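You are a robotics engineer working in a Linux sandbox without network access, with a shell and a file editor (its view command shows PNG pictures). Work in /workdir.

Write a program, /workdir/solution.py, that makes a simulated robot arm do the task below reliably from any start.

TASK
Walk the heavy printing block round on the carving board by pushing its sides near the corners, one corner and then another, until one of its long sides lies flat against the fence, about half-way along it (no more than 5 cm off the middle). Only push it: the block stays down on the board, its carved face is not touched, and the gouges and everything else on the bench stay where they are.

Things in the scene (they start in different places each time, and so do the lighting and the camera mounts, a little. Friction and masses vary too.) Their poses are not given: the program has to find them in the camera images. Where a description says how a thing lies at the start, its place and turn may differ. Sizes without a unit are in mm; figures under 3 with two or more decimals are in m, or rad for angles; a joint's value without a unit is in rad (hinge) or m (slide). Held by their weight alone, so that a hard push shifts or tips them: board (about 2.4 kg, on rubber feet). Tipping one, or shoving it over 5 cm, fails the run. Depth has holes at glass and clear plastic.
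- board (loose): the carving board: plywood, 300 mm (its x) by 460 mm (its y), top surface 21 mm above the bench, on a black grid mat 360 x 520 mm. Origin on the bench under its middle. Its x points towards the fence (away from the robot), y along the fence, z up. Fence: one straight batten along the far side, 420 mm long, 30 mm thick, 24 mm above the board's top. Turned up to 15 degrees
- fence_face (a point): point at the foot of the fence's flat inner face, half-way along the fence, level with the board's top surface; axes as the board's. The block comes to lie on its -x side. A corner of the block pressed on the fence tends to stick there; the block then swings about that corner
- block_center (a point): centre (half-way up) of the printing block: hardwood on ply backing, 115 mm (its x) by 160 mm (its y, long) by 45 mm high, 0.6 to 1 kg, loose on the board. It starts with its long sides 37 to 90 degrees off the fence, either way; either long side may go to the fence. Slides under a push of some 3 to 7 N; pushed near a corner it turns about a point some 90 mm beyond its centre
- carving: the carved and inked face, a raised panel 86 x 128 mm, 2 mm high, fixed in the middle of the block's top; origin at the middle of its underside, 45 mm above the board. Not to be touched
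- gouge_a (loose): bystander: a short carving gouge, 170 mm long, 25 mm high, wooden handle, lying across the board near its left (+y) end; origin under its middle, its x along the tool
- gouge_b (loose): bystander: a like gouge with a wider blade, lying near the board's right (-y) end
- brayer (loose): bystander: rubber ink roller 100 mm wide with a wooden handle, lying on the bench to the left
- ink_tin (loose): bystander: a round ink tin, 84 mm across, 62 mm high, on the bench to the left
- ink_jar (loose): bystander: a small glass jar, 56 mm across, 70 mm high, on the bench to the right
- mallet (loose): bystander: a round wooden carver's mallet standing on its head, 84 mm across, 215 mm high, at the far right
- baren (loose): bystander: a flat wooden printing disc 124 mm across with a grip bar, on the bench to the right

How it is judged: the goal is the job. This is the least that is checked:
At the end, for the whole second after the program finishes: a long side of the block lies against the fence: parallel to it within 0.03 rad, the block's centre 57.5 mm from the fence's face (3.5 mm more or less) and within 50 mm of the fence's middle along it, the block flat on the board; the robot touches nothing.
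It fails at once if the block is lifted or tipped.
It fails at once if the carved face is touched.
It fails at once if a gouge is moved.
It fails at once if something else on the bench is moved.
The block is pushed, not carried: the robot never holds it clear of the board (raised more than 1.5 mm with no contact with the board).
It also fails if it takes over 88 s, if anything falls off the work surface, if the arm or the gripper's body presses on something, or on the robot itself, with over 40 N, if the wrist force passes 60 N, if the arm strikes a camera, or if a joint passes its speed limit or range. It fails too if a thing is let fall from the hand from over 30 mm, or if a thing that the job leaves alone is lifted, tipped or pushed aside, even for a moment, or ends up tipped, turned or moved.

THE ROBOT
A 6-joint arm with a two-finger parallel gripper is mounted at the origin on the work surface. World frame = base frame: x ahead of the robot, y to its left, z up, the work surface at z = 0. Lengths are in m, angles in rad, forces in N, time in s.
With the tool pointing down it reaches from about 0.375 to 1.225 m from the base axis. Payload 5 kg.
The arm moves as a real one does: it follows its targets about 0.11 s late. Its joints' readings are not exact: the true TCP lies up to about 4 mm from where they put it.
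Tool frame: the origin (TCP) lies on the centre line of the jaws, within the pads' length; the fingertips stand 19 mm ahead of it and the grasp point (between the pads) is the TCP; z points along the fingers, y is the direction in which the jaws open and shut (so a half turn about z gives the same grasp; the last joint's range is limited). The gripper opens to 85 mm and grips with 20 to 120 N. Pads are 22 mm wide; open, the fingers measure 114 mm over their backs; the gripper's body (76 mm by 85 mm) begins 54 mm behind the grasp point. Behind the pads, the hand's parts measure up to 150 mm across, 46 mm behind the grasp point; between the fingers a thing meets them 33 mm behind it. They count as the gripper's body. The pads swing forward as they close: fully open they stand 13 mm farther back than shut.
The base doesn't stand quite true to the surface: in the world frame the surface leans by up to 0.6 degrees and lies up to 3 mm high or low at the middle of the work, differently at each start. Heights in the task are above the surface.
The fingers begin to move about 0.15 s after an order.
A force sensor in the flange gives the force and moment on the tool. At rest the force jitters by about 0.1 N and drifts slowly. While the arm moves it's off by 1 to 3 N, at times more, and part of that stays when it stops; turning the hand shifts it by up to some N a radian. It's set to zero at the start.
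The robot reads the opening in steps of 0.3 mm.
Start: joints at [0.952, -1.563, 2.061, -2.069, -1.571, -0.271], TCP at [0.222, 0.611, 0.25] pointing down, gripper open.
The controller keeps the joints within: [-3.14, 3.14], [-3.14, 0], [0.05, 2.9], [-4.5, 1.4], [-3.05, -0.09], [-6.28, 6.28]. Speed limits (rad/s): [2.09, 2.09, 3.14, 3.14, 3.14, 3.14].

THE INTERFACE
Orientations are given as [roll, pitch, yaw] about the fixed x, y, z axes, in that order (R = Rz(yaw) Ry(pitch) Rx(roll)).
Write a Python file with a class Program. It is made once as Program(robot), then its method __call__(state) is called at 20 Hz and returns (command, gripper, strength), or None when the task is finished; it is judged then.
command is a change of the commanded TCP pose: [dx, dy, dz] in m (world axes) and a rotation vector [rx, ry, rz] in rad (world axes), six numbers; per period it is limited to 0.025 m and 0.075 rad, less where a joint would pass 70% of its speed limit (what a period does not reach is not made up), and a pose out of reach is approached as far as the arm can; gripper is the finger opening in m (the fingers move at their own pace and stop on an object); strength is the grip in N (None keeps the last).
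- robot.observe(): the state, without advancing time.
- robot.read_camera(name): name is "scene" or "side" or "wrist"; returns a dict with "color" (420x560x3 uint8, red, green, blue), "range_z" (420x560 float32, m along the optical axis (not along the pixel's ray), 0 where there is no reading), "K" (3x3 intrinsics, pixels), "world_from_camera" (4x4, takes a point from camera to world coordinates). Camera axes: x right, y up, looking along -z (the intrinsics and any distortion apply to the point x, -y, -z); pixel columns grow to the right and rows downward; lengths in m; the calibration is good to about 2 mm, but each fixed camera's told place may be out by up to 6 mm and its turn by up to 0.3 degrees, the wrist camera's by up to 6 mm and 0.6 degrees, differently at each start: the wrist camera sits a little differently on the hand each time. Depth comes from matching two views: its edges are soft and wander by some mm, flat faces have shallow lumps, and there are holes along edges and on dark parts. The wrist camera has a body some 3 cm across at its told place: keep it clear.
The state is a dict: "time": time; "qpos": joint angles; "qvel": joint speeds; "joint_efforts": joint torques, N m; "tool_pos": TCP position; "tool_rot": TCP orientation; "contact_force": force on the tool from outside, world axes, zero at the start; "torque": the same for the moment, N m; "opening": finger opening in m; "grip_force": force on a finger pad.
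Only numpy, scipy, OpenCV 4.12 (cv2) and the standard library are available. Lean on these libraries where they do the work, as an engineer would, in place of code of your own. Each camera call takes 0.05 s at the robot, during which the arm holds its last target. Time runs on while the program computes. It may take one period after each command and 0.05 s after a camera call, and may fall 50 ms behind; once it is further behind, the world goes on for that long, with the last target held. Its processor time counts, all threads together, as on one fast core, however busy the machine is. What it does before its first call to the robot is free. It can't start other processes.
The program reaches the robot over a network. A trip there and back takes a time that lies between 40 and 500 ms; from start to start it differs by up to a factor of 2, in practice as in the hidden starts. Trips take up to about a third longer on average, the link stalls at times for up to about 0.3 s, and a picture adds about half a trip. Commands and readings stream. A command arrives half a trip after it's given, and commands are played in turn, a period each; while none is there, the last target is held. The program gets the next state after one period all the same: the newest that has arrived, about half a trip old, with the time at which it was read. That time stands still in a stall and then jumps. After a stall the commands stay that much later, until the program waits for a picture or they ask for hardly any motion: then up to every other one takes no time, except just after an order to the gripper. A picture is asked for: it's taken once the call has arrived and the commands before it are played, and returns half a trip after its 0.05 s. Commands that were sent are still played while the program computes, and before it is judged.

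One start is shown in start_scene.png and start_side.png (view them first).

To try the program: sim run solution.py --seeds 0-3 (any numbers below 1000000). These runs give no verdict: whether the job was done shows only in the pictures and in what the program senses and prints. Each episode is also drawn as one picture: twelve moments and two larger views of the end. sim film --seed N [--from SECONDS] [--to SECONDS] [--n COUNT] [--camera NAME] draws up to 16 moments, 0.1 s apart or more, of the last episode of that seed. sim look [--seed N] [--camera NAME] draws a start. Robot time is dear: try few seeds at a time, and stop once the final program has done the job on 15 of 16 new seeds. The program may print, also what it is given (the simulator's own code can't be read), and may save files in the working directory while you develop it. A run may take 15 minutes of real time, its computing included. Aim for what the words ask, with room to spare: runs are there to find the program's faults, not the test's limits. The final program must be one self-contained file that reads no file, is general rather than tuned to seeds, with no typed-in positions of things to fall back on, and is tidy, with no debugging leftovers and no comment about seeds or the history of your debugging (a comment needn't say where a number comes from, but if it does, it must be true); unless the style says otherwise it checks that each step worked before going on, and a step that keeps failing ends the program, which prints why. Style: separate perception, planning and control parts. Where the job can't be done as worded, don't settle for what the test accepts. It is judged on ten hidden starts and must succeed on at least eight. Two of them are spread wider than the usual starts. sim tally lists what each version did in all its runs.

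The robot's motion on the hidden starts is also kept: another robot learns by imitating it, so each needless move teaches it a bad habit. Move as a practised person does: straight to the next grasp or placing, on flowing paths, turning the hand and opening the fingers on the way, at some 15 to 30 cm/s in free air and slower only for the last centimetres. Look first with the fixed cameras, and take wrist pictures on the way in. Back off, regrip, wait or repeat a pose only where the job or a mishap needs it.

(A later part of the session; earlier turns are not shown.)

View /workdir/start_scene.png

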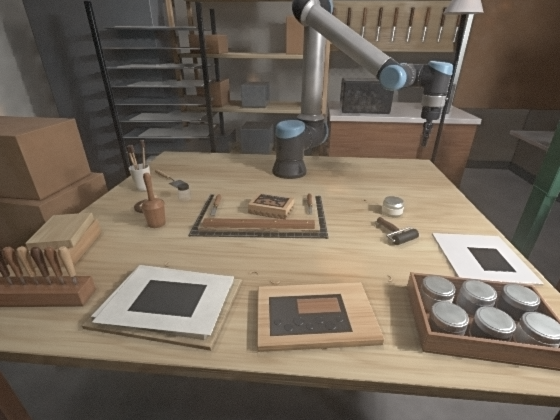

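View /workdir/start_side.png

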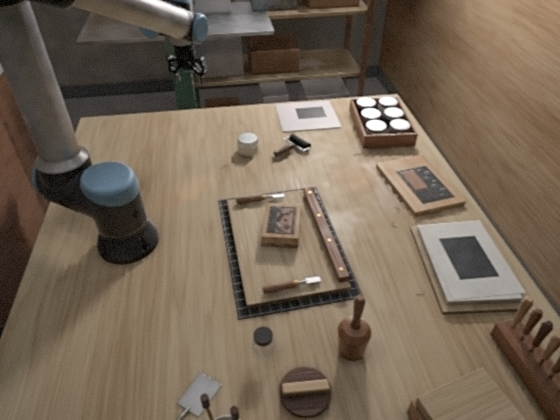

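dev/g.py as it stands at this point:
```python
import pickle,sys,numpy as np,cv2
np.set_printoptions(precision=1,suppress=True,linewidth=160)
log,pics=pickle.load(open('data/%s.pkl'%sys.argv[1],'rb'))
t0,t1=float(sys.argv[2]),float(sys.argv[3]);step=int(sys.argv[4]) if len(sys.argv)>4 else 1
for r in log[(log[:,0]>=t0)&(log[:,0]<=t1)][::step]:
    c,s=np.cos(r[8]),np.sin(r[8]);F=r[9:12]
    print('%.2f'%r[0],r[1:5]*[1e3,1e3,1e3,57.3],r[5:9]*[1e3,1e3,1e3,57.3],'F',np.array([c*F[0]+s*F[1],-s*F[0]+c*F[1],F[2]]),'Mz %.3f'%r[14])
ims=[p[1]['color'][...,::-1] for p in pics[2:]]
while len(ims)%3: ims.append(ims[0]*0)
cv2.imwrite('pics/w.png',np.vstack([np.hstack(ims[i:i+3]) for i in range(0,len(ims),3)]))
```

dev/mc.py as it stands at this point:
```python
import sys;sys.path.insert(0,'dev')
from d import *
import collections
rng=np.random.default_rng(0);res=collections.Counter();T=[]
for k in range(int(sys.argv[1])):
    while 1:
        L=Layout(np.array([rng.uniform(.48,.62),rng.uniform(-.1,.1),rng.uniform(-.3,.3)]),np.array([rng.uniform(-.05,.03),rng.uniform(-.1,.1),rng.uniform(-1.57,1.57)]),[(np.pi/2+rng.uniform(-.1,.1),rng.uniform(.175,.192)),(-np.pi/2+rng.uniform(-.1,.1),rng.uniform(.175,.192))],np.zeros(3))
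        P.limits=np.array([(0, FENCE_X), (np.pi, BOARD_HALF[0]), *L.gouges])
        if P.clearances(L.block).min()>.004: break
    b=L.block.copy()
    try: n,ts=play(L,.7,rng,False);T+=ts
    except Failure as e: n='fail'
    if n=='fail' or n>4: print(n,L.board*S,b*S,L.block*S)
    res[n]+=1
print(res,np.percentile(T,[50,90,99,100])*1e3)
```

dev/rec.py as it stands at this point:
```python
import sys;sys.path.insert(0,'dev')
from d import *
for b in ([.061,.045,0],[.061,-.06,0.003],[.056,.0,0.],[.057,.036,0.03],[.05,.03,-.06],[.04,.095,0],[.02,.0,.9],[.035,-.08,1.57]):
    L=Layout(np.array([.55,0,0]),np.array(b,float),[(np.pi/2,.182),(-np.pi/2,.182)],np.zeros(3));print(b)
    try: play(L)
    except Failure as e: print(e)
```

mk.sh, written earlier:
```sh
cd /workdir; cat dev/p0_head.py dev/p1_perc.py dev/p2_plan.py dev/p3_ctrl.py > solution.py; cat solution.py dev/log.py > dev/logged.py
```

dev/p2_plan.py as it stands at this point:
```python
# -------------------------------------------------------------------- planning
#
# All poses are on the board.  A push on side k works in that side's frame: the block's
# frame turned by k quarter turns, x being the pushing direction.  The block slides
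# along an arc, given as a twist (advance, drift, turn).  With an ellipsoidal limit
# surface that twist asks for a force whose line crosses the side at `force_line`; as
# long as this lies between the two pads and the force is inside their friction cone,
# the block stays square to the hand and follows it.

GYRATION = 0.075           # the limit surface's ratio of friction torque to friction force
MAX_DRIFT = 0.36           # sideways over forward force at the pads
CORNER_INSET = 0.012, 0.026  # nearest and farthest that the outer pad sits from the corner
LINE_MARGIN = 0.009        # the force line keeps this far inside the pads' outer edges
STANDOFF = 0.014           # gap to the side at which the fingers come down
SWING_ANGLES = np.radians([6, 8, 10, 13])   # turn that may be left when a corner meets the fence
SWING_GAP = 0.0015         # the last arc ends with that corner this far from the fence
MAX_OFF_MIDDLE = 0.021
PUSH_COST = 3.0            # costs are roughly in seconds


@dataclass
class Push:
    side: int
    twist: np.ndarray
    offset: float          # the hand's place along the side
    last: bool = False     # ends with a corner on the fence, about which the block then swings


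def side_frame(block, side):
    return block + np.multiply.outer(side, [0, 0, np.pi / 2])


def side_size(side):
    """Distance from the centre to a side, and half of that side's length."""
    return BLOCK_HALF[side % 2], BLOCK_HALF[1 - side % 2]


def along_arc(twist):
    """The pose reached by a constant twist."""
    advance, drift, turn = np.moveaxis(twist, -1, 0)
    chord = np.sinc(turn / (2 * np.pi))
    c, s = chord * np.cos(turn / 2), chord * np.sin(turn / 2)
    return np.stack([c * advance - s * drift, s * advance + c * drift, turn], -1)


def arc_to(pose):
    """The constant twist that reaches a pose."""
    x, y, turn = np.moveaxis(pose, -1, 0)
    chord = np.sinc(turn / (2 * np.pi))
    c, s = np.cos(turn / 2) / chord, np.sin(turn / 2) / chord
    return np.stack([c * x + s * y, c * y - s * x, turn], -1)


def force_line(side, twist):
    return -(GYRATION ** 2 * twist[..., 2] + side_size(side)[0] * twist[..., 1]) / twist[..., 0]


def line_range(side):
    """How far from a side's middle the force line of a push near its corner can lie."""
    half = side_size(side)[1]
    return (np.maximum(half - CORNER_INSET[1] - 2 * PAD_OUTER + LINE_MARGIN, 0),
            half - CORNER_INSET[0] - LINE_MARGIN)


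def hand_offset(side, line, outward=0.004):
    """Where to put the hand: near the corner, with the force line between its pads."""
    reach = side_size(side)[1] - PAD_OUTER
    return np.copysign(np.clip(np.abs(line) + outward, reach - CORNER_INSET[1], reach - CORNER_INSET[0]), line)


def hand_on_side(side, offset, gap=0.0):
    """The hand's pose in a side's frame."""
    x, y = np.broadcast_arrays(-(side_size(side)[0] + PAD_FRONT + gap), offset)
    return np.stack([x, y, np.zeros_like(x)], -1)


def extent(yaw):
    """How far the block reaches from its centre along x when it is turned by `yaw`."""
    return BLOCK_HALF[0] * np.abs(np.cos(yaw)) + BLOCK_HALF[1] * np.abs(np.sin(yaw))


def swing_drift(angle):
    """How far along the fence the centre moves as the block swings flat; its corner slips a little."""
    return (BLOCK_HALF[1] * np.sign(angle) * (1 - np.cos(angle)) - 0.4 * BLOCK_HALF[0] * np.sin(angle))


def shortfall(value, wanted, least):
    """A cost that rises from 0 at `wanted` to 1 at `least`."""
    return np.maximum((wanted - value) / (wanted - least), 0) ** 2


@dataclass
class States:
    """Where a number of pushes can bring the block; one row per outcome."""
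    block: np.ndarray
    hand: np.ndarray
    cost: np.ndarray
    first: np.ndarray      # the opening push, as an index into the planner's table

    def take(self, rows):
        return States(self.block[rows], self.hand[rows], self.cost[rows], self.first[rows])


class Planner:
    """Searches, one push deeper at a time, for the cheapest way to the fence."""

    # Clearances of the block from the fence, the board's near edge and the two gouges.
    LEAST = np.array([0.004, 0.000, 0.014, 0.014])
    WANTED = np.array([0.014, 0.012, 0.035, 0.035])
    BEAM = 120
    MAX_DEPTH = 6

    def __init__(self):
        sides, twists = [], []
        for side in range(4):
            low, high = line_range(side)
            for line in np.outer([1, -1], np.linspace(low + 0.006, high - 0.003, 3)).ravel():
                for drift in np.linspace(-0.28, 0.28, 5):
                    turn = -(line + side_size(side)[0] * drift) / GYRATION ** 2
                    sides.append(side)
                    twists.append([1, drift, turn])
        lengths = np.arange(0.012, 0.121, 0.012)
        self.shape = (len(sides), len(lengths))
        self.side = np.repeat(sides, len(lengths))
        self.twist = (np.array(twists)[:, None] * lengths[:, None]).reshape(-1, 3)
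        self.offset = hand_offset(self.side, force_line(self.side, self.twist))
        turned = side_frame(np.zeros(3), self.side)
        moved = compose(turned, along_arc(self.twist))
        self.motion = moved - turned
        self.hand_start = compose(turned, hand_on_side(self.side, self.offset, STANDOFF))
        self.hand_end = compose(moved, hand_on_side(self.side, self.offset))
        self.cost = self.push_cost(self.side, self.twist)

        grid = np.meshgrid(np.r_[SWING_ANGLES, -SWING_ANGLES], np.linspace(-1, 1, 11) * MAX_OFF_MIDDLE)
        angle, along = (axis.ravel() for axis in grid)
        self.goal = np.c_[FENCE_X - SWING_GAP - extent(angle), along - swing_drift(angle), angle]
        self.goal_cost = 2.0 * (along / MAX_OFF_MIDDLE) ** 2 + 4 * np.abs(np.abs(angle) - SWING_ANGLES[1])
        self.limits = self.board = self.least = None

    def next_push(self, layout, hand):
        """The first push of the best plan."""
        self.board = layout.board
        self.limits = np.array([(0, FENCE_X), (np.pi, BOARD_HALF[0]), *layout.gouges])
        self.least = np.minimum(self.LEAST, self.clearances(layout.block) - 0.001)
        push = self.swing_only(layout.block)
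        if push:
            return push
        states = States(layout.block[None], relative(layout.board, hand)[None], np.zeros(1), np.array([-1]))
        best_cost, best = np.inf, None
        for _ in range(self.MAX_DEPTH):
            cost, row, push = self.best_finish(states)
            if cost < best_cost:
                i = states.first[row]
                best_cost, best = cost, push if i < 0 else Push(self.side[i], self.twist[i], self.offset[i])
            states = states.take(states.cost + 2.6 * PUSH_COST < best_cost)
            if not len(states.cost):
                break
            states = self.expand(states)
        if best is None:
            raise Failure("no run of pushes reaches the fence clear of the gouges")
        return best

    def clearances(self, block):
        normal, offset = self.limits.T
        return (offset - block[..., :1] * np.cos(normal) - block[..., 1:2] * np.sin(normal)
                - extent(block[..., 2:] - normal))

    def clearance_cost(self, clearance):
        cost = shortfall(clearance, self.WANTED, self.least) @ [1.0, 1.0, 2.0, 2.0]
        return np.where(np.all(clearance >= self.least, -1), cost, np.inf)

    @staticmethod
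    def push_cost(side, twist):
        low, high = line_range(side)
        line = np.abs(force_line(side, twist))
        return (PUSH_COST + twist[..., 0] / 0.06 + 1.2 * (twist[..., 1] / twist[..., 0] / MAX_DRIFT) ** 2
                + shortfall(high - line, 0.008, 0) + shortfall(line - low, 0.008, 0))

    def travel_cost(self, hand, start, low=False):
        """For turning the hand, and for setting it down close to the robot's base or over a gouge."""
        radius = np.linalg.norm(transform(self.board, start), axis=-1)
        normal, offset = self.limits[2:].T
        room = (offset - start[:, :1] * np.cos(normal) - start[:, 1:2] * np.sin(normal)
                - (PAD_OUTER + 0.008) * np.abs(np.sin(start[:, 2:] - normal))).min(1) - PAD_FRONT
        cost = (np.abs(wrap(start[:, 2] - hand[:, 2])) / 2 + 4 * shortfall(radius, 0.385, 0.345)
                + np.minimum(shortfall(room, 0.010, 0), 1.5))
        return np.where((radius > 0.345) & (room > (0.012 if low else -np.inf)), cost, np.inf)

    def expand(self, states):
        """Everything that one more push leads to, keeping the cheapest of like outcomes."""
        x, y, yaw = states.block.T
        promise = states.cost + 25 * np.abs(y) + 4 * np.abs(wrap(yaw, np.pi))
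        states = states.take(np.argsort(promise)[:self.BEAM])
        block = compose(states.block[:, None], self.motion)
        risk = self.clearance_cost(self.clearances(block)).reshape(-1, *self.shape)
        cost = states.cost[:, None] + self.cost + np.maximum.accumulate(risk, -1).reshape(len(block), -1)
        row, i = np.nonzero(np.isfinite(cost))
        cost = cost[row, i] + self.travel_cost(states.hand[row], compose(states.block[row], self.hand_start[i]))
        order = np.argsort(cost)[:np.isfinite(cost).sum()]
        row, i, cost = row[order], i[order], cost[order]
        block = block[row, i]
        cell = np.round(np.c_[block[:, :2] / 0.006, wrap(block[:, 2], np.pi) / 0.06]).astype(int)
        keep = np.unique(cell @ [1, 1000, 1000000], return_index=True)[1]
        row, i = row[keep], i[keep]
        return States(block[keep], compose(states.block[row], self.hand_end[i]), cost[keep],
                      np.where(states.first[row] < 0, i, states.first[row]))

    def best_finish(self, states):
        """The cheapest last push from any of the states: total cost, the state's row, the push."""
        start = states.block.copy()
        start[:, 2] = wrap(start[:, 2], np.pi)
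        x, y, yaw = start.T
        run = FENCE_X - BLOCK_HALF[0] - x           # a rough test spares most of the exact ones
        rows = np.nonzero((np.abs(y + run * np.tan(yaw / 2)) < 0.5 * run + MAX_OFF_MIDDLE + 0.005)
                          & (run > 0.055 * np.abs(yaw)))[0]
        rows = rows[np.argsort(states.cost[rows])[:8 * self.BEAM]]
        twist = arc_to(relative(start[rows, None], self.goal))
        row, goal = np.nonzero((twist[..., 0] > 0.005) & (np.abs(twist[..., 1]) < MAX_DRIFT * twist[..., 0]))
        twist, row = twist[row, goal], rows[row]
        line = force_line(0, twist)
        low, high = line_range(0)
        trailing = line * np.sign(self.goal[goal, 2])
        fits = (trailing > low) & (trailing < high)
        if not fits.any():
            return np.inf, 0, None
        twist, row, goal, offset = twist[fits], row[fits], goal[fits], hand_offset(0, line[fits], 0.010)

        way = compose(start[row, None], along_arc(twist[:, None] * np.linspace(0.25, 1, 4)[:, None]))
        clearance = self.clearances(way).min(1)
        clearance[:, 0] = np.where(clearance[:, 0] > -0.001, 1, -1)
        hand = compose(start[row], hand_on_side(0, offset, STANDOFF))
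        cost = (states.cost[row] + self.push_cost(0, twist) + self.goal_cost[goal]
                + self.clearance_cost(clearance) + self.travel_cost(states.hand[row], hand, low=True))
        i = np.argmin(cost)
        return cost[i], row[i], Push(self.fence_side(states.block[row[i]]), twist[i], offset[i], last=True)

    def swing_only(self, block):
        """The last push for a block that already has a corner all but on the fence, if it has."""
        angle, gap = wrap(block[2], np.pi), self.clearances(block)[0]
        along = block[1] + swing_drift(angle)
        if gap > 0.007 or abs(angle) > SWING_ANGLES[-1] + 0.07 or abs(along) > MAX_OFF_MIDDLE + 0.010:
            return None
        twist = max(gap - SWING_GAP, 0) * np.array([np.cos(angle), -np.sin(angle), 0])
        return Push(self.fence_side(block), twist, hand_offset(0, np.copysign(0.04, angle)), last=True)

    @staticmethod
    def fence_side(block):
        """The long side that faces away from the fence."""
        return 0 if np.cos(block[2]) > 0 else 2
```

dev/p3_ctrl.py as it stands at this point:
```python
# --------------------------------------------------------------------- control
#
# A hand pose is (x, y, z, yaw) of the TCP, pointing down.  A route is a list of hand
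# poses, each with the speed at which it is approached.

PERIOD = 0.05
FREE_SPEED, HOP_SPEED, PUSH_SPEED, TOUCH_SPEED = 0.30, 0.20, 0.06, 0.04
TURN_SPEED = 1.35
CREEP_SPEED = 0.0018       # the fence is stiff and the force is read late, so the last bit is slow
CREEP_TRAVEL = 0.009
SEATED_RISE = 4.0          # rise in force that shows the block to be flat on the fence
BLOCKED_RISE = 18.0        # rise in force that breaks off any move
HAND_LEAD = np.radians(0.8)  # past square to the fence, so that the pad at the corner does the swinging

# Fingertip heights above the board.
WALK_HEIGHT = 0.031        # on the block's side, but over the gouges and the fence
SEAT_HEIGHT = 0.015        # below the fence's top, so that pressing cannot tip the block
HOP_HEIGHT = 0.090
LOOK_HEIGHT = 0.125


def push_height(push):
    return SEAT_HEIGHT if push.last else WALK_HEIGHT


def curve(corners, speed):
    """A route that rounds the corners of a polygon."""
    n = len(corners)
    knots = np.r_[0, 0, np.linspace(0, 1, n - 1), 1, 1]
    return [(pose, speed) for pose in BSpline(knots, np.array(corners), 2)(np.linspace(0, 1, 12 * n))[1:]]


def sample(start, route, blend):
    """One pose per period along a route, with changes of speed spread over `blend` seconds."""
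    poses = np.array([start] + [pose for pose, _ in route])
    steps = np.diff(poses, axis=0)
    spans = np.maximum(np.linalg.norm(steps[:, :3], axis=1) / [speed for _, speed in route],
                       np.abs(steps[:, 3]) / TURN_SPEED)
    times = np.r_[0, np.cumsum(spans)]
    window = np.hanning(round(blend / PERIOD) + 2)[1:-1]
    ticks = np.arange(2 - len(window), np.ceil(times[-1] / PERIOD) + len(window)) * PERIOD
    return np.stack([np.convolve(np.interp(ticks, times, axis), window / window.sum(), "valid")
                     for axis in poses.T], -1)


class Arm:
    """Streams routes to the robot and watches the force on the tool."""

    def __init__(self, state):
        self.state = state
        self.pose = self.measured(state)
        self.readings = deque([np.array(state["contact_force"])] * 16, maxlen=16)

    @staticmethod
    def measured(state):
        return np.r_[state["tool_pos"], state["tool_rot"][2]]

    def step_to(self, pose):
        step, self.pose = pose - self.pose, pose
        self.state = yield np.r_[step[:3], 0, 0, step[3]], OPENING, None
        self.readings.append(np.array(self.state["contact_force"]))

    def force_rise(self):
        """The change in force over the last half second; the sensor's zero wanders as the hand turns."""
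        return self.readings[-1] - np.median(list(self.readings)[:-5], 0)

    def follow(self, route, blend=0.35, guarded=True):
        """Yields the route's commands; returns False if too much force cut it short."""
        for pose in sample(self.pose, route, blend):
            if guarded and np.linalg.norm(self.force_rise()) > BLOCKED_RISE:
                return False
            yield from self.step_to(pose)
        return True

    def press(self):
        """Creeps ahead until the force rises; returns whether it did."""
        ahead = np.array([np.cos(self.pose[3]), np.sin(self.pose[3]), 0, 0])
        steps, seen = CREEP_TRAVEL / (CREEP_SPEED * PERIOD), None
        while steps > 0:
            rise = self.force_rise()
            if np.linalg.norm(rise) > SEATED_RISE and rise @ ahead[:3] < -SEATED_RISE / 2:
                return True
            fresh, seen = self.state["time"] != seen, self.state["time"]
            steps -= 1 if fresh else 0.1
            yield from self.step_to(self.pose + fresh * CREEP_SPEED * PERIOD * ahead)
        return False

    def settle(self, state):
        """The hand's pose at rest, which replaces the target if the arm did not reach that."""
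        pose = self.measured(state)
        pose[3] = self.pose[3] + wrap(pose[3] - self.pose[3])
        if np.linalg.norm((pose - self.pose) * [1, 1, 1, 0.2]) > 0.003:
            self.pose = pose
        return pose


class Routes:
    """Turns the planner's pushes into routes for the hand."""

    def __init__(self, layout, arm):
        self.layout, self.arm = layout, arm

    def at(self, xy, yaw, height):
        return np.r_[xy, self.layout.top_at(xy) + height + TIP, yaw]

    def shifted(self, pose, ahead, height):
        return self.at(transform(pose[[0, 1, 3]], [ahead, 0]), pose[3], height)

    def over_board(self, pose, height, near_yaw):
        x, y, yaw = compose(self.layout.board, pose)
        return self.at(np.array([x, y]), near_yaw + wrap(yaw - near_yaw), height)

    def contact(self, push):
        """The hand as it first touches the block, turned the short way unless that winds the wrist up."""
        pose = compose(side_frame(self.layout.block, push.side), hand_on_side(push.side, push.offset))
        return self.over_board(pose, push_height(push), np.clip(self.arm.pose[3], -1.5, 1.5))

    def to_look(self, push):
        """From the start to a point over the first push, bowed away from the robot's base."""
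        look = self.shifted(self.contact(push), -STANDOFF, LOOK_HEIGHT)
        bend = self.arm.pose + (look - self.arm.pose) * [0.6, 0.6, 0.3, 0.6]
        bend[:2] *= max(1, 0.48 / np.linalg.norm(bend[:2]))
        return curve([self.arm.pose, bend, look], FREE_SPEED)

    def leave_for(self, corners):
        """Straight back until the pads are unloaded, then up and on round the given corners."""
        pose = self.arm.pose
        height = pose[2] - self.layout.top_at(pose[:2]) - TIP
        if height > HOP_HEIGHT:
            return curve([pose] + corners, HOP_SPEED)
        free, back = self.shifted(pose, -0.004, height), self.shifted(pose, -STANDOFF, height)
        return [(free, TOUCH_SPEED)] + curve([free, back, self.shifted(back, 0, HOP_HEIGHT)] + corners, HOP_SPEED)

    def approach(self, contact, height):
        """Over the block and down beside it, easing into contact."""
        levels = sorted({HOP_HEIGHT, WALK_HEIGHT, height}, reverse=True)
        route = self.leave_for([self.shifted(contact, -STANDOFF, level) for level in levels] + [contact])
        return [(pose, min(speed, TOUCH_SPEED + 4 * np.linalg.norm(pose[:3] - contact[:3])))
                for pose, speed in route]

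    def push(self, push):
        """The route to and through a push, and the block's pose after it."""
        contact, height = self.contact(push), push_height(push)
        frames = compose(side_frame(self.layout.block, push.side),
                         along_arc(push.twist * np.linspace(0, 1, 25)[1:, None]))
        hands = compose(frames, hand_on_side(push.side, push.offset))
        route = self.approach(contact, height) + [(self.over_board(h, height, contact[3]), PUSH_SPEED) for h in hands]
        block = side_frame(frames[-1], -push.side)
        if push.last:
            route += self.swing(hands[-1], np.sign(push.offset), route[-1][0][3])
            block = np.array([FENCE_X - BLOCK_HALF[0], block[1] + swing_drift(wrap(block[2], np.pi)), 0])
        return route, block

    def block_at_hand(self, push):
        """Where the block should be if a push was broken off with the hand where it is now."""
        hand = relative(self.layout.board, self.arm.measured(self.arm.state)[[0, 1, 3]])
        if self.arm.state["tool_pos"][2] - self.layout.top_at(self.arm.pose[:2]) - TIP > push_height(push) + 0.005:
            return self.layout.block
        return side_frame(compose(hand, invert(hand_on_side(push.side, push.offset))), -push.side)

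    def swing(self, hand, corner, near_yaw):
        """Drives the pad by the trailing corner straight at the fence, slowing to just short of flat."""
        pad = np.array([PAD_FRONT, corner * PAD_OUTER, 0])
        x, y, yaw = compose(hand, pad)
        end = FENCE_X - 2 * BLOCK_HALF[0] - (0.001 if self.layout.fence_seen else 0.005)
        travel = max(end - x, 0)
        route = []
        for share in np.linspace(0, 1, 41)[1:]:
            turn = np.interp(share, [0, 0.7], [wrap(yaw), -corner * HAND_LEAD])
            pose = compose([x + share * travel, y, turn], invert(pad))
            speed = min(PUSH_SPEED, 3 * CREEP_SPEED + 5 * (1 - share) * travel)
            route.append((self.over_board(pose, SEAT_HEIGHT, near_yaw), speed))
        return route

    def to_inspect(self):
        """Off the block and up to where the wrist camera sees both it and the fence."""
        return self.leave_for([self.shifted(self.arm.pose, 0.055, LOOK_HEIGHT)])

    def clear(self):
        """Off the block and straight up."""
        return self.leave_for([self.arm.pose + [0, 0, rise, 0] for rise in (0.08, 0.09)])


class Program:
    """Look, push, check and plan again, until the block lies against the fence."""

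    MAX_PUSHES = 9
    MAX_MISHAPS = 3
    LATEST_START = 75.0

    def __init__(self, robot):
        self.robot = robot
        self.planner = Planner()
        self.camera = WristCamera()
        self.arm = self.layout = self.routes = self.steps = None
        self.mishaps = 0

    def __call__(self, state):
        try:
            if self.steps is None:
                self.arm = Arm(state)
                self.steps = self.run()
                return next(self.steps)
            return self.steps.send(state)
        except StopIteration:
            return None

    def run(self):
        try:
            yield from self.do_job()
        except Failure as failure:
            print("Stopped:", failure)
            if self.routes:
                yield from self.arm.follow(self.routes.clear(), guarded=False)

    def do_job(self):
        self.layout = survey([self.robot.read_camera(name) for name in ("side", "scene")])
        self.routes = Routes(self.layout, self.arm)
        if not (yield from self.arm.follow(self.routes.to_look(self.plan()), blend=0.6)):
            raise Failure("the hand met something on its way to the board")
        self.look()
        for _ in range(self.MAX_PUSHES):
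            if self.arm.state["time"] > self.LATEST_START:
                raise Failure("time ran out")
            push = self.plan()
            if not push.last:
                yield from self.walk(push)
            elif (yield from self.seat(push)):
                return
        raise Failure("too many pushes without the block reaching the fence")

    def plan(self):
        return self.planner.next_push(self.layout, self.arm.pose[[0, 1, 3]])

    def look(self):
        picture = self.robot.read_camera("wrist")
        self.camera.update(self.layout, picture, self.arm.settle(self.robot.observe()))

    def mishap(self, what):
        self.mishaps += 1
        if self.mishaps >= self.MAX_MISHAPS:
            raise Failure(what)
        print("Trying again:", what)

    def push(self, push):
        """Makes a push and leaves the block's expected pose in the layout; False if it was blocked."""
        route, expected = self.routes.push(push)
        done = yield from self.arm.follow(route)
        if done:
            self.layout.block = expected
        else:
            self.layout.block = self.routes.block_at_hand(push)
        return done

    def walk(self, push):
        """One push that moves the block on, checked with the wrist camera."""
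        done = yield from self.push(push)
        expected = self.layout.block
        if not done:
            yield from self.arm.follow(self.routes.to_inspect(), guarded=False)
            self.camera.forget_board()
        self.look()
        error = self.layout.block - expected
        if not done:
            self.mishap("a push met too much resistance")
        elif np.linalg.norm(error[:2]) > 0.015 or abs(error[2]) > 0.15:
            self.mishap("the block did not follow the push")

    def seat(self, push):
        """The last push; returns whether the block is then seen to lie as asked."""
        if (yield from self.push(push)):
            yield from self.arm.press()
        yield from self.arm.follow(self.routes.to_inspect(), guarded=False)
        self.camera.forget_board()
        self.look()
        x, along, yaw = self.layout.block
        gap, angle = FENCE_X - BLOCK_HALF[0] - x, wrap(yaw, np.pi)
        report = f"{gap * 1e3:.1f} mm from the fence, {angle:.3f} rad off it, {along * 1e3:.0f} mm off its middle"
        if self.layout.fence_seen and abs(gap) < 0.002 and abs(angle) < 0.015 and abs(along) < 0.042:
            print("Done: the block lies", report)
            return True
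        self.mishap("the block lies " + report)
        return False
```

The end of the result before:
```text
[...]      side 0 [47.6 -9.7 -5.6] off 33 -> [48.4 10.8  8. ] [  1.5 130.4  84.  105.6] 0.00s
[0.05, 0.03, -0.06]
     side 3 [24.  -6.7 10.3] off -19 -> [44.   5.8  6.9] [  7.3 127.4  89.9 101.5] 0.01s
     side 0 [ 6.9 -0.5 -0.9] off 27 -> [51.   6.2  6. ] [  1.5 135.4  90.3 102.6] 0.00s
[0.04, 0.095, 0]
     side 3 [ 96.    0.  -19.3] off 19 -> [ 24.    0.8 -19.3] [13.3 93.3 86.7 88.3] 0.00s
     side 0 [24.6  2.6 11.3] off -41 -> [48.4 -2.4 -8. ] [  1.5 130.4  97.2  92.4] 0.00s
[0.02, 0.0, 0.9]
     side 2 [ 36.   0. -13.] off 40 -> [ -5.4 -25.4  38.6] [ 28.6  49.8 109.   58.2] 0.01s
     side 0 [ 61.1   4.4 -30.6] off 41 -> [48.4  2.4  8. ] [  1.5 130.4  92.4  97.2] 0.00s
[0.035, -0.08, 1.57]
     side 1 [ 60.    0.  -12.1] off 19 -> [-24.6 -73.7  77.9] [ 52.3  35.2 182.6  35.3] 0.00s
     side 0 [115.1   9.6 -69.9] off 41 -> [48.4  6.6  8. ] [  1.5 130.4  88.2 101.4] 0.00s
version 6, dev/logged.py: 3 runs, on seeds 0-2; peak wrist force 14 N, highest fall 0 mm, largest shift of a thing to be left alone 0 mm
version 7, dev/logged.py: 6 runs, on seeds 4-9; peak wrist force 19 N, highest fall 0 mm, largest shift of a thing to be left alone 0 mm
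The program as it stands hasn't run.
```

```bash
cd /workdir; python3 - <<'E'
s=open('dev/p2_plan.py').read()
s=s.replace('''        return Push(self.fence_side(block), twist, hand_offset(0, np.copysign(0.04, angle)), last=True)''','''        offset = hand_offset(0, np.copysign(0.04, angle)) if abs(angle) > 0.035 else 0.0   # square: no corner trails
        return Push(self.fence_side(block), twist, offset, last=True)''')
open('dev/p2_plan.py','w').write(s)
E
sh dev/mk.sh
cat dev/logged.py > dev/f1.py; cat >> dev/f1.py <<'E'
# faults: first push broken off; first seating stops short
_P=Program
class Program(_P):
    n=0;m=0
    def push(s,p):
        global BLOCKED_RISE
        s.n+=1;BLOCKED_RISE=3.5 if s.n==1 else 18.
        if s.n==1:
            r,e=s.routes.push(p);f=s.arm.force_rise;s.arm.force_rise=lambda: f() if s.arm.state['tool_pos'][2]<.08 else np.zeros(3)
            d=yield from super().push(p);del s.arm.force_rise;return d
        if p.last:
            s.m+=1
            if s.m==1:
                s.layout.fence_seen=False;yield from super().push(p);return False
        return (yield from super().push(p))
E
cat dev/logged.py > dev/f2.py; cat >> dev/f2.py <<'E'
# fault: first seating aims 50 mm off the middle
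_P=Program
class Program(_P):
    def __init__(s,r):
        super().__init__(r);s.g=s.planner.goal.copy();s.planner.goal[:,1]=s.g[:,1]*.2+.052
    def mishap(s,w):
        s.planner.goal=s.g;super().mishap(w)
E
sim run dev/f1.py --seeds 7-7; sim run dev/f2.py --seeds 9-9
```

```text
seed 7: ran (19.2 s, 0.19 s of it while the program computed)
  peaks (forces smoothed over 0.04 s; joint_speed as a share of its limit): {'wrist_N': 20.58, 'joint_speed': 0.48}
  printed:
    t0.0 plan from [ 7.5 57.9 11.8] side 3 [60.   0.   3.7] off -10  cpu 0.01
       look exp [ 7.5 57.9 11.8] got [ 7.8 58.2 10.8] dboard [ 3.8 -3.2  0.4] fence True clear [ 38.8  86.3  35.8 156.4] cpu 0.08 (array([1.4, 0.7, 2.2]), array([6.4, 9.3, 0. ]))
    t3.3 plan from [ 7.8 58.2 10.8] side 3 [60.   0.   3.7] off -10  cpu 0.00
       look exp [ 7.5 59.3 10.9] got [11.7 41.9 12.1] dboard [ 0.2  0.2 -0. ] fence True clear [ 33.4  88.7  51.2 139. ] cpu 0.06 
    Trying again: a push met too much resistance
    t5.9 plan from [11.7 41.9 12.1] side 3 [48.   0.   2.9] off -10  cpu 0.01
       look exp [22.9 -4.8 15. ] got [25.  -5.3 15.4] dboard [-0. -0.  0.] fence True clear [16.4 98.3 96.1 89. ] cpu 0.07 
    t8.3 plan from [25.  -5.3 15.4] side 0 [23.7 -1.3 -7.4] off 41 LAST cpu 0.00
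       look exp [60.5 -4.2  0. ] got [57.5 -3.8  2.4] dboard [0.3 0.  0. ] fence True clear [ -0.3 146.8 104.2 100.1] cpu 0.06 
    Trying again: the block lies 3.0 mm from the fence, 0.041 rad off it, -4 mm off its middle
    t13.1 plan from [57.5 -3.8  2.4] side 0 [ 0. -0.  0.] off 41 LAST cpu 0.00
       press True t 15.1+1.2 cmd 2.2 meas 1.3 F0 [-3.1 -2.8  1.3] F [-8.5 -2.   6.6]
       look exp [60.5 -4.7  0. ] got [61.1 -5.4  0.1] dboard [ 0.  0. -0.] fence True clear [ -0.7 153.5 107.9  96.6] cpu 0.09 
    Done: the block lies -0.6 mm from the fence, 0.001 rad off it, -5 mm off its middle
    run_336798 t 17.4917
seed 7 drawn, picture: /workdir/pics/film_22_7.png
1 run
seed 9: ran (28.42 s, 0.33 s of it while the program computed)
  peaks (forces smoothed over 0.04 s; joint_speed as a share of its limit): {'wrist_N': 14.49, 'joint_speed': 0.52}
  printed:
    t0.0 plan from [  3.3  39.5 -18.2] side 3 [12.   0.   2.4] off -19  cpu 0.01
       look exp [  3.3  39.5 -18.2] got [  4.3  37.8 -20. ] dboard [ 1.9 -3.7 -0.4] fence True clear [ 32.3  72.9  49.6 116.8] cpu 0.08 (array([-1. , -2.1,  2.6]), array([-1.9, -8.3, -0. ]))
    t3.9 plan from [  4.3  37.8 -20. ] side 3 [12.   0.   2.4] off -19  cpu 0.01
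       look exp [  8.1  49.2 -17.6] got [  6.2  47.4 -17.4] dboard [ 0.4  0.5 -0.2] fence True clear [ 33.   77.4  41.4 127. ] cpu 0.05 
    t5.4 plan from [  6.2  47.4 -17.4] side 2 [40.5 12.5  9.4] off -41 LAST cpu 0.00
       press True t 9.4+0.9 cmd 1.6 meas 1.0 F0 [-5.5 -4.6  1. ] F [-10.   -6.    4.4]
       look exp [60.5 53.1  0. ] got [61.5 59.3  0.1] dboard [-3.  -0.   0.2] fence True clear [ -1.1 154.   36.5 144.7] cpu 0.08 
    Trying again: the block lies -1.0 mm from the fence, 0.001 rad off it, 59 mm off its middle
    t11.4 plan from [61.5 59.3  0.1] side 3 [ 72.  -20.2  -8.1] off 19  cpu 0.00
       look exp [ 36.4 -11.   -8.1] got [ 38.7 -10.   -8.1] dboard [ 0.2 -0.   0. ] fence True clear [ 11.1 120.6 104.3  71.6] cpu 0.08 
    t14.9 plan from [ 38.7 -10.   -8.1] side 0 [12.2  1.2  2.1] off -32 LAST cpu 0.00
       press True t 18.2+2.5 cmd 4.4 meas 3.8 F0 [-5.8 -4.6  1.3] F [-10.   -5.4   4.4]
       look exp [60.5 -8.4  0. ] got [60.2 -5.8  1. ] dboard [ 0.2  0.3 -0. ] fence True clear [ -1.1 151.3 100.7  80.9] cpu 0.06 
    Trying again: the block lies 0.3 mm from the fence, 0.017 rad off it, -6 mm off its middle
    t21.9 plan from [60.2 -5.8  1. ] side 0 [ 0. -0.  0.] off 0 LAST cpu 0.00
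       press True t 23.6+1.2 cmd 2.3 meas 1.7 F0 [-3.3 -2.9  0.6] F [-7.3 -3.3  2.5]
       look exp [60.5 -6.2  0. ] got [60.5 -5.1  0.9] dboard [-0.2 -0.  -0. ] fence True clear [ -1.2 151.7 100.1  81.4] cpu 0.09 
    Stopped: the block lies 0.0 mm from the fence, 0.016 rad off it, -5 mm off its middle
    run_380399 t 27.0
seed 9 drawn, picture: /workdir/pics/film_23_9.png
1 run
```

```bash
cd /workdir; python3 dev/g.py run_380399 16.6 19 2; cat > dev/idn.py <<'E'
import pickle,glob,numpy as np
np.set_printoptions(precision=2,suppress=True,linewidth=160)
# name, time of plan, a, offset
P=[('run_360339',4.1,80,-19),('run_360339',7.0,57.5,-37),('run_368426',3.9,57.5,-19),('run_354126',3.3,80,19),('run_354126',5.3,57.5,41),('run_381634',4.0,57.5,40),('run_342948',4.3,57.5,-41),('run_342948',7.9,57.5,-41),('run_367791',4.0,80,19),('run_367791',6.8,57.5,-39),('run_378500',3.3,57.5,20),('run_336798',5.9,80,-10),('run_380399',11.4,80,19)]
for n,t,a,off in P:
    log,pics=pickle.load(open('data/%s.pkl'%n,'rb'));L=log[log[:,0]>t+1.]
    yaw=np.unwrap(L[:,8]);c,s=np.cos(yaw),np.sin(yaw);Fx=c*L[:,9]+s*L[:,10];Fy=-s*L[:,9]+c*L[:,10]
    i=np.argmax((L[:-1,7]<.078)&(abs(np.diff(L[:,7]))<.0006)&(np.diff(L[:,0])>.02)&(L[1:,7]<L[:-1,7]+1e-4))
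    i+=np.argmax(Fx[i:]-np.median(Fx[max(i-4,0):i+1])<-2)
    b=slice(max(i-5,0),i-1);w=slice(i+3,i+10)
    fx,fy,fz,mz=[np.mean(q[w])-np.mean(q[b]) for q in(Fx,Fy,L[:,11],L[:,14])]
    d=L[i+9,5:7]-L[i+3,5:7];dy=yaw[i+9]-yaw[i+3];ym=yaw[i+6];vx=d@[np.cos(ym),np.sin(ym)]*1e3;vy=d@[-np.sin(ym),np.cos(ym)]*1e3
    vx,vy=vx+dy*off,vy+dy*(a+11)
    y=(11*fy-mz*1e3)/fx+off
    m=a*fy+y*fx  # moment on the block about its centre
    print(n,'F',np.array([fx,fy,fz]),'e %.0f off %d kappa %.1f s %.2f  fy/fx %.2f  c %.0f'%(y,off,dy/vx*1e3,vy/vx,fy/fx,np.sqrt(abs(m/-fx/(dy/vx)))*np.sign(m/-fx*dy)))
E
python3 dev/idn.py
```

```text
16.61 [495.3 -87.  117.6  -9.3] [519.  -54.7 126.8 -30.8] F [-3.6 -4.2 -0.5] Mz 0.121
16.71 [488.6 -96.2 106.4  -3.2] [510.5 -66.4 125.1 -23. ] F [-3.4 -4.1 -0.4] Mz 0.117
16.81 [ 485.6 -100.3   90.1   -0.5] [502.1 -78.  121.8 -15.3] F [-3.3 -4.1 -0.2] Mz 0.104
16.90 [ 485.2 -100.9   74.4   -0.1] [494.9 -88.1 115.6  -8.7] F [-4.2 -4.4  0.4] Mz 0.101
17.00 [ 486.3 -100.9   62.8   -0.1] [489.1 -96.2 103.6  -3.4] F [-5.2 -4.7 -1.1] Mz 0.102
17.09 [ 490.2 -100.9   56.    -0.1] [486.4 -99.7  89.4  -1. ] F [-3.9 -4.7 -0.7] Mz 0.103
17.20 [ 495.6 -100.9   53.6   -0. ] [ 485.6 -100.7   73.4   -0.2] F [-5.  -3.2 -0.1] Mz 0.092
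17.30 [ 501.  -101.1   53.2    0.3] [ 486.2 -100.7   64.3   -0.1] F [-4.1 -4.6  0.1] Mz 0.095
17.39 [ 506.7 -101.5   53.1    1.2] [ 488.6 -100.8   58.8   -0.1] F [-4.8 -3.6 -0.5] Mz 0.095
17.49 [ 512.4 -101.9   53.     3.3] [ 493.1 -100.9   54.9   -0. ] F [-4.7 -3.4  0.2] Mz 0.102
17.60 [ 517.2 -102.    53.     6.5] [ 498.9 -101.1   53.4    0.3] F [-4.7 -3.7  0.1] Mz 0.104
17.70 [ 520.2 -102.    53.     8.5] [ 504.4 -101.4   53.1    1. ] F [-7.2 -4.2  2.7] Mz 0.121
17.79 [ 522.  -101.8   53.     8.8] [ 509.7 -101.8   53.1    2.5] F [-6.9 -4.2  1.6] Mz 0.019
17.91 [ 523.  -101.7   53.     8.8] [ 515.6 -102.1   53.     5.6] F [-6.9 -3.7  0.9] Mz 0.028
18.00 [ 523.5 -101.6   52.9    8.8] [ 518.9 -102.1   53.     7.6] F [-5.7 -4.   1. ] Mz 0.023
18.11 [ 523.7 -101.6   52.9    8.8] [ 521.3 -101.9   53.     8.6] F [-6.7 -3.8  0.6] Mz 0.018
18.18 [ 523.7 -101.6   52.9    8.8] [ 522.3 -101.8   53.     8.7] F [-6.3 -3.3  1.6] Mz 0.010
18.30 [ 523.9 -101.5   52.9    8.8] [ 523.2 -101.7   53.     8.8] F [-6.6 -3.5  1.4] Mz 0.009
18.40 [ 524.  -101.5   52.9    8.8] [ 523.6 -101.7   53.     8.8] F [-6.3 -3.7  1.4] Mz 0.015
18.50 [ 524.2 -101.5   52.9    8.8] [ 523.7 -101.6   52.9    8.8] F [-6.7 -3.8  1.2] Mz 0.014
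18.60 [ 524.4 -101.5   52.9    8.8] [ 523.8 -101.6   53.     8.8] F [-6.4 -3.6  1.3] Mz 0.010
18.70 [ 524.6 -101.4   52.9    8.8] [ 524.  -101.6   53.     8.8] F [-6.5 -3.6  1. ] Mz 0.016
18.79 [ 524.8 -101.4   52.9    8.8] [ 524.2 -101.6   53.     8.8] F [-6.7 -3.5  1.3] Mz 0.014
18.91 [ 524.9 -101.4   52.9    8.8] [ 524.4 -101.5   53.     8.8] F [-6.4 -3.6  1.2] Mz 0.013
19.00 [ 525.1 -101.3   52.9    8.8] [ 524.5 -101.5   53.     8.8] F [-6.5 -3.6  1.2] Mz 0.011
run_360339 F [-4.08  1.33  4.08] e -18 off -19 kappa 7.9 s -0.14  fy/fx -0.33  c 75
run_360339 F [-4.56 -0.52  2.92] e -34 off -37 kappa 8.7 s 0.28  fy/fx 0.11  c 56
run_368426 F [-5.27 -1.02  5.64] e -10 off -19 kappa -2.0 s 0.24  fy/fx 0.19  c 20
run_354126 F [-4.07 -0.25  4.31] e 14 off 19 kappa -3.4 s 0.01  fy/fx 0.06  c 74
run_354126 F [-3.17  0.13  1.97] e 33 off 41 kappa -8.4 s -0.05  fy/fx -0.04  c 60
run_381634 F [-3.39  0.23  2.58] e 14 off 40 kappa -6.7 s 0.15  fy/fx -0.07  c 38
run_342948 F [-4.41  1.34  3.23] e -39 off -41 kappa 11.3 s -0.14  fy/fx -0.30  c 71
run_342948 F [-4.15 -0.6   5.1 ] e -27 off -41 kappa 9.2 s -0.02  fy/fx 0.15  c 45
run_367791 F [-4.96  0.17  4.22] e 13 off 19 kappa -3.5 s -0.00  fy/fx -0.03  c 55
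run_367791 F [-6.36  0.64  6.39] e -27 off -39 kappa 5.1 s 0.01  fy/fx -0.10  c 80
run_378500 F [-3.75 -0.29  4.35] e 11 off 20 kappa -1.7 s -0.04  fy/fx 0.08  c 95
run_336798 F [-3.96  0.1   4.57] e -1 off -10 kappa 1.1 s 0.00  fy/fx -0.03  c 55
run_380399 F [-3.28  0.55  3.39] e 35 off 19 kappa -2.0 s -0.27  fy/fx -0.17  c 105
```

```bash
cd /workdir; cat > dev/i.py <<'E'
import pickle,glob,numpy as np
from scipy.spatial.transform import Rotation as R
np.set_printoptions(precision=2,suppress=True,linewidth=160)
for f in sorted(glob.glob('data/run*')):
    log,pics=pickle.load(open(f,'rb'));o=[]
    for n,w,hand,L,s in pics[2:]:
        T=w['world_from_camera'];A=T[:3,:3]@R.from_euler('xyz',[163.1537,0,89.9805],degrees=True).as_matrix().T
        p=T[:3,3]-A@[.0736,.0193,-.1244]
        o.append('%s %s|'%(A.T@(p-s['tool_pos'])*1e3,np.round(np.linalg.norm(p-hand[:3])*1e3,1)))
    print(f[5:],*o)
E
python3 dev/i.py
```

```text
run_329463.pkl [ 0.42 -1.07 -0.41] 1.3| [-0.76 -0.58 -0.02] 1.2| [-1.91  0.1   1.01] 2.3|
run_336798.pkl [-0.81  0.49 -0.26] 1.1| [-1.67 -0.11  0.79] 2.0| [-0.57 -0.05 -0.03] 0.8| [-2.21  0.06  1.14] 2.7| [-2.31  0.06  1.2 ] 2.7|
run_342948.pkl [ 0.88 -0.23 -0.19] 1.1| [-0.6  -0.4  -0.01] 1.2| [-2.11  0.15  1.1 ] 2.8|
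run_354126.pkl [-1.14  0.   -0.33] 1.4| [-0.86  0.3  -0.03] 1.2| [-2.54  0.03  1.37] 3.2|
run_360339.pkl [ 0.73 -1.11 -0.28] 1.5| [-0.72 -0.56 -0.02] 1.1| [-2.39  0.06  1.26] 3.1|
run_367791.pkl [ 1.19 -0.37 -0.28] 1.5| [-0.52  0.19 -0.02] 1.2| [-2.04  0.11  1.06] 2.7|
run_368426.pkl [-0.26 -0.91 -0.23] 1.2| [-2.39  0.11  1.26] 3.2|
run_378500.pkl [-0.26 -1.16 -0.36] 1.3| [-2.27  0.08  1.19] 2.7|
run_380399.pkl [ 1.32 -0.57 -0.31] 1.7| [-0.85 -0.25 -0.03] 1.3| [-2.15  0.15  1.1 ] 2.7| [-1.07 -0.08 -0.02] 1.4| [-2.1   0.16  1.07] 2.7| [-2.04  0.14  1.05] 2.7|
run_381634.pkl [ 0.3  -0.61 -0.13] 0.8| [-2.11  0.07  1.1 ] 2.6|
```

```bash
cd /workdir; python3 - <<'E'
s=open('dev/p2_plan.py').read()
s=s.replace("GYRATION = 0.075 ","GYRATION = 0.060 ")
s=s.replace("np.radians([6, 8, 10, 13])   #","np.radians([7.5, 9, 11, 13])  #")
s=s.replace("SWING_GAP = 0.0015         # the last arc ends with that corner this far from the fence\n","SWING_SLANT = 0.15         # the swinging pad drifts towards that corner, which keeps it on the fence\n")
s=s.replace("FENCE_X - SWING_GAP - extent","FENCE_X - extent").replace("max(gap - SWING_GAP, 0)","max(gap, 0)")
s=s.replace('''        offset = hand_offset(0, np.copysign(0.04, angle)) if abs(angle) > 0.035 else 0.0   # square: no corner trails
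''','''        square = gap > 0.001 and abs(angle) < 0.035       # then neither corner trails the other
        offset = 0.0 if square else hand_offset(0, np.copysign(0.04, angle))
''')
s=s.replace("- 0.4 * BLOCK_HALF[0] * np.sin(angle))","- 0.7 * BLOCK_HALF[0] * np.sin(angle))")
open('dev/p2_plan.py','w').write(s)
s=open('dev/p3_ctrl.py').read()
s=s.replace("np.radians(0.8)","np.radians(0.3)")
s=s.replace("pose = compose([x + share * travel, y, turn], invert(pad))","pose = compose([x + share * travel, y - corner * SWING_SLANT * share * travel, turn], invert(pad))")
s=s.replace("np.interp(share, [0, 0.7],","np.interp(share, [0, 0.8],").replace("trailing corner straight at the fence","trailing corner at the fence")
s=s.replace('''    def settle(self, state):''','''    def catch_up(self):
        """Holds the target for as long as the arm lags behind it."""
        for _ in range(3):
            yield from self.step_to(self.pose)

    def settle(self, state):''')
s=s.replace('''to the board")
        self.look()''','''to the board")
        yield from self.arm.catch_up()             # the first picture also calibrates the camera
        self.look()''')
open('dev/p3_ctrl.py','w').write(s)
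E
sh dev/mk.sh; export OMP_NUM_THREADS=1 OPENBLAS_NUM_THREADS=1; python3 dev/mc.py 500;python3 dev/rec.py | grep -c side; sim run dev/logged.py --seeds 10-15 | grep -v drawn
```

```text
Counter({2: 315, 1: 178, 3: 6, 4: 1}) [  1.   10.8  16.4 105.7]
15
seed 10: ran (15.35 s, 0.39 s of it while the program computed)
  peaks (forces smoothed over 0.04 s; joint_speed as a share of its limit): {'wrist_N': 14.85, 'joint_speed': 0.46}
  printed:
    t0.0 plan from [  3.  -62.9   3.5] side 3 [ 72.    0.  -22.6] off 19  cpu 0.01
       look exp [  3.  -62.9   3.5] got [  2.9 -62.9   4.3] dboard [ 3.2 -1.5  0. ] fence True clear [ 51.8  89.6 167.9  35.5] cpu 0.12 (array([ 3.7,  3.5, -2. ]), array([-7.7, -4.2, -0. ]))
    t4.7 plan from [  2.9 -62.9   4.3] side 3 [ 60.    0.  -18.9] off 19  cpu 0.01
       look exp [  8.3  -3.4 -14.6] got [  8.5  -4.  -14.1] dboard [ 0. -0. -0.] fence True clear [ 34.3  83.3 103.9  80.6] cpu 0.06 
    t7.4 plan from [  8.5  -4.  -14.1] side 2 [39.7  6.8  5.1] off -28 LAST cpu 0.00
       press True t 11.3+1.1 cmd 2.0 meas 1.3 F0 [-0.1  1.   1.3] F [-4.5  1.4  5. ]
       look exp [60.5 -0.   0. ] got [61.5  6.5  0.1] dboard [-2.  -0.1  0.1] fence True clear [ -1.1 154.  100.6  93.3] cpu 0.07 
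    Done: the block lies -1.0 mm from the fence, 0.001 rad off it, 7 mm off its middle
    run_384526 t 13.5917
seed 11: ran (17.1 s, 0.47 s of it while the program computed)
  peaks (forces smoothed over 0.04 s; joint_speed as a share of its limit): {'wrist_N': 18.82, 'joint_speed': 0.49}
  printed:
    t0.0 plan from [ 6.2 10.7 84.7] side 2 [ 36.   5. -25.] off 40  cpu 0.01
       look exp [ 6.2 10.7 84.7] got [ 5.1  9.4 85.8] dboard [ 0.3  3.  -0.3] fence True clear [ 28.9  71.1 118.7 134.5] cpu 0.09 (array([ 5.3, -1.9, -1.9]), array([11.8,  6.2,  0. ]))
    t3.7 plan from [ 5.1  9.4 85.8] side 2 [ 36.   5. -25.] off 40  cpu 0.01
       look exp [ -0.4 -26.2  60.8] got [ -1.9 -26.2  61.1] dboard [0.4 0.1 0.1] fence True clear [ 22.   50.3 128.3  74.3] cpu 0.06 
    t6.3 plan from [ -1.9 -26.2  61.1] side 0 [ 64.1   0.2 -52.1] off 41 LAST cpu 0.00
       press True t 12.7+1.6 cmd 2.8 meas 2.0 F0 [-5.4  2.7  0. ] F [-8.1  2.3  4.1]
       look exp [60.5  4.2  0. ] got [61.  -4.   0.2] dboard [ 0.4 -0.  -0.2] fence True clear [ -0.8 153.2 113.4 103.5] cpu 0.06 
    Done: the block lies -0.5 mm from the fence, 0.004 rad off it, -4 mm off its middle
    run_362725 t 15.4083
seed 12: ran (13.22 s, 0.38 s of it while the program computed)
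  peaks (forces smoothed over 0.04 s; joint_speed as a share of its limit): {'wrist_N': 14.99, 'joint_speed': 0.36}
  printed:
    t0.0 plan from [ -6.8 -20.7   7.5] side 2 [24.   0.  13.6] off -40  cpu 0.01
       look exp [ -6.8 -20.7   7.5] got [ -5.3 -20.6   7.6] dboard [ 4.1 -0.5 -0.2] fence True clear [ 55.7  77.1 123.6  83.1] cpu 0.07 (array([-1.6,  0.8,  4.4]), array([-13.6,   5.5,   0. ]))
    t4.3 plan from [ -5.3 -20.6   7.6] side 2 [24.   0.  13.6] off -40  cpu 0.01
       look exp [ 17.9 -14.6  21.2] got [ 18.  -14.3  20.6] dboard [ 0.   0.1 -0. ] fence True clear [ 18.1  86.  109.3  76.3] cpu 0.06 
    t6.2 plan from [ 18.  -14.3  20.6] side 2 [ 32.6   3.  -11.6] off 27 LAST cpu 0.01
       press True t 9.3+1.2 cmd 2.2 meas 1.5 F0 [-1.   5.   1.6] F [-5.5  5.4  4.9]
       look exp [60.5 -8.4  0. ] got [ 60.9 -16.1  -0.1] dboard [-0.1  0.  -0. ] fence True clear [ -0.6 153.3 124.4  75.6] cpu 0.07 
    Done: the block lies -0.4 mm from the fence, -0.001 rad off it, -16 mm off its middle
    run_336134 t 11.6667
seed 13: ran (14.28 s, 0.34 s of it while the program computed)
  peaks (forces smoothed over 0.04 s; joint_speed as a share of its limit): {'wrist_N': 13.48, 'joint_speed': 0.47}
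  printed:
    t0.0 plan from [-0.4 57.1 31.6] side 3 [ 60.    8.4 -16.4] off 10  cpu 0.00
       look exp [-0.4 57.1 31.6] got [ 1.8 57.1 30.4] dboard [-1.  -0.5 -0.2] fence True clear [ 26.1  61.7  32.4 146.1] cpu 0.07 (array([ 0.6, -3.4,  3. ]), array([10.4, -1.9, -0. ]))
    t3.2 plan from [ 1.8 57.1 30.4] side 3 [ 60.    8.4 -16.4] off 10  cpu 0.00
       look exp [32.2  4.9 14. ] got [32.2  4.8 14.3] dboard [-0.1 -0.  -0. ] fence True clear [ 10.3 106.7  96.6 100.2] cpu 0.07 
    t5.6 plan from [32.2  4.8 14.3] side 0 [17.1  1.3 -5.3] off 27 LAST cpu 0.00
       press True t 9.1+2.5 cmd 4.3 meas 3.6 F0 [1.3 5.8 1.3] F [-2.4  6.3  4.4]
       look exp [60.5  4.2  0. ] got [61.5 -0.2  0.1] dboard [ 1.6 -0.  -0. ] fence True clear [ -1.1 153.8 106.8 103.2] cpu 0.05 
    Done: the block lies -1.0 mm from the fence, 0.002 rad off it, -0 mm off its middle
    run_352876 t 12.7
seed 14: ran (14.52 s, 0.35 s of it while the program computed)
  peaks (forces smoothed over 0.04 s; joint_speed as a share of its limit): {'wrist_N': 16.53, 'joint_speed': 0.34}
  printed:
    t0.0 plan from [ -3.2 -60.8  82. ] side 0 [ 36.   5. -25.] off 40  cpu 0.01
       look exp [ -3.2 -60.8  82. ] got [ -5.5 -59.9  81.7] dboard [ 2.6  3.9 -0.1] fence True clear [ 36.   57.1 178.3  56.4] cpu 0.07 (array([ 2.9, -1.7,  1.6]), array([-10.3,  -5.7,  -0. ]))
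    t4.0 plan from [ -5.5 -59.9  81.7] side 0 [ 36.   5. -25.] off 40  cpu 0.01
       look exp [  2.5 -24.8  56.8] got [  4.6 -25.7  56.9] dboard [-0.5 -0.   0.1] fence True clear [ 15.   56.2 119.2  67.7] cpu 0.05 
    t6.4 plan from [  4.6 -25.7  56.9] side 0 [ 55.5   2.1 -47.9] off 41 LAST cpu 0.00
       press True t 10.5+1.2 cmd 2.2 meas 1.5 F0 [-3.   3.7  0.7] F [-6.4  4.3  4.6]
       look exp [60.5  0.   0. ] got [61.2 -6.4  0. ] dboard [-1.7  0.  -0.4] fence True clear [ -0.7 153.6 106.9  97.6] cpu 0.08 
    Done: the block lies -0.7 mm from the fence, 0.001 rad off it, -6 mm off its middle
    run_346527 t 12.875
seed 15: ran (13.95 s, 0.17 s of it while the program computed)
  peaks (forces smoothed over 0.04 s; joint_speed as a share of its limit): {'wrist_N': 11.75, 'joint_speed': 0.3}
  printed:
    t0.0 plan from [-25.   26.4 -12.7] side 2 [ 36.    0.  -20.3] off 40  cpu 0.01
       look exp [-25.   26.4 -12.7] got [-25.4  30.3 -12.8] dboard [ 0.  -0.9 -0. ] fence True clear [ 69.6  50.8  58.2 119. ] cpu 0.06 (array([-0.6,  5. ,  5. ]), array([-3.5, 15.2,  0. ]))
    t3.1 plan from [-25.4  30.3 -12.8] side 2 [ 36.    0.  -20.3] off 40  cpu 0.01
       look exp [  7.6  16.3 -33.1] got [  7.   14.1 -33. ] dboard [ 0.1 -0.1 -0. ] fence True clear [19.2 65.2 76.2 95.4] cpu 0.05 
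    t5.3 plan from [  7.   14.1 -33. ] side 2 [46.2 -3.2 24. ] off -39 LAST cpu 0.00
       press True t 9.0+2.1 cmd 3.7 meas 3.1 F0 [-0.4 -5.2  0.4] F [-4.2 -4.5  4.2]
       look exp [60.5 -0.   0. ] got [61.6  4.7 -0.3] dboard [1.2 4.7 0. ] fence True clear [ -1.5 153.7 103.8  93. ] cpu 0.07 
    Done: the block lies -1.1 mm from the fence, -0.005 rad off it, 5 mm off its middle
    run_353050 t 12.325
6 run
```

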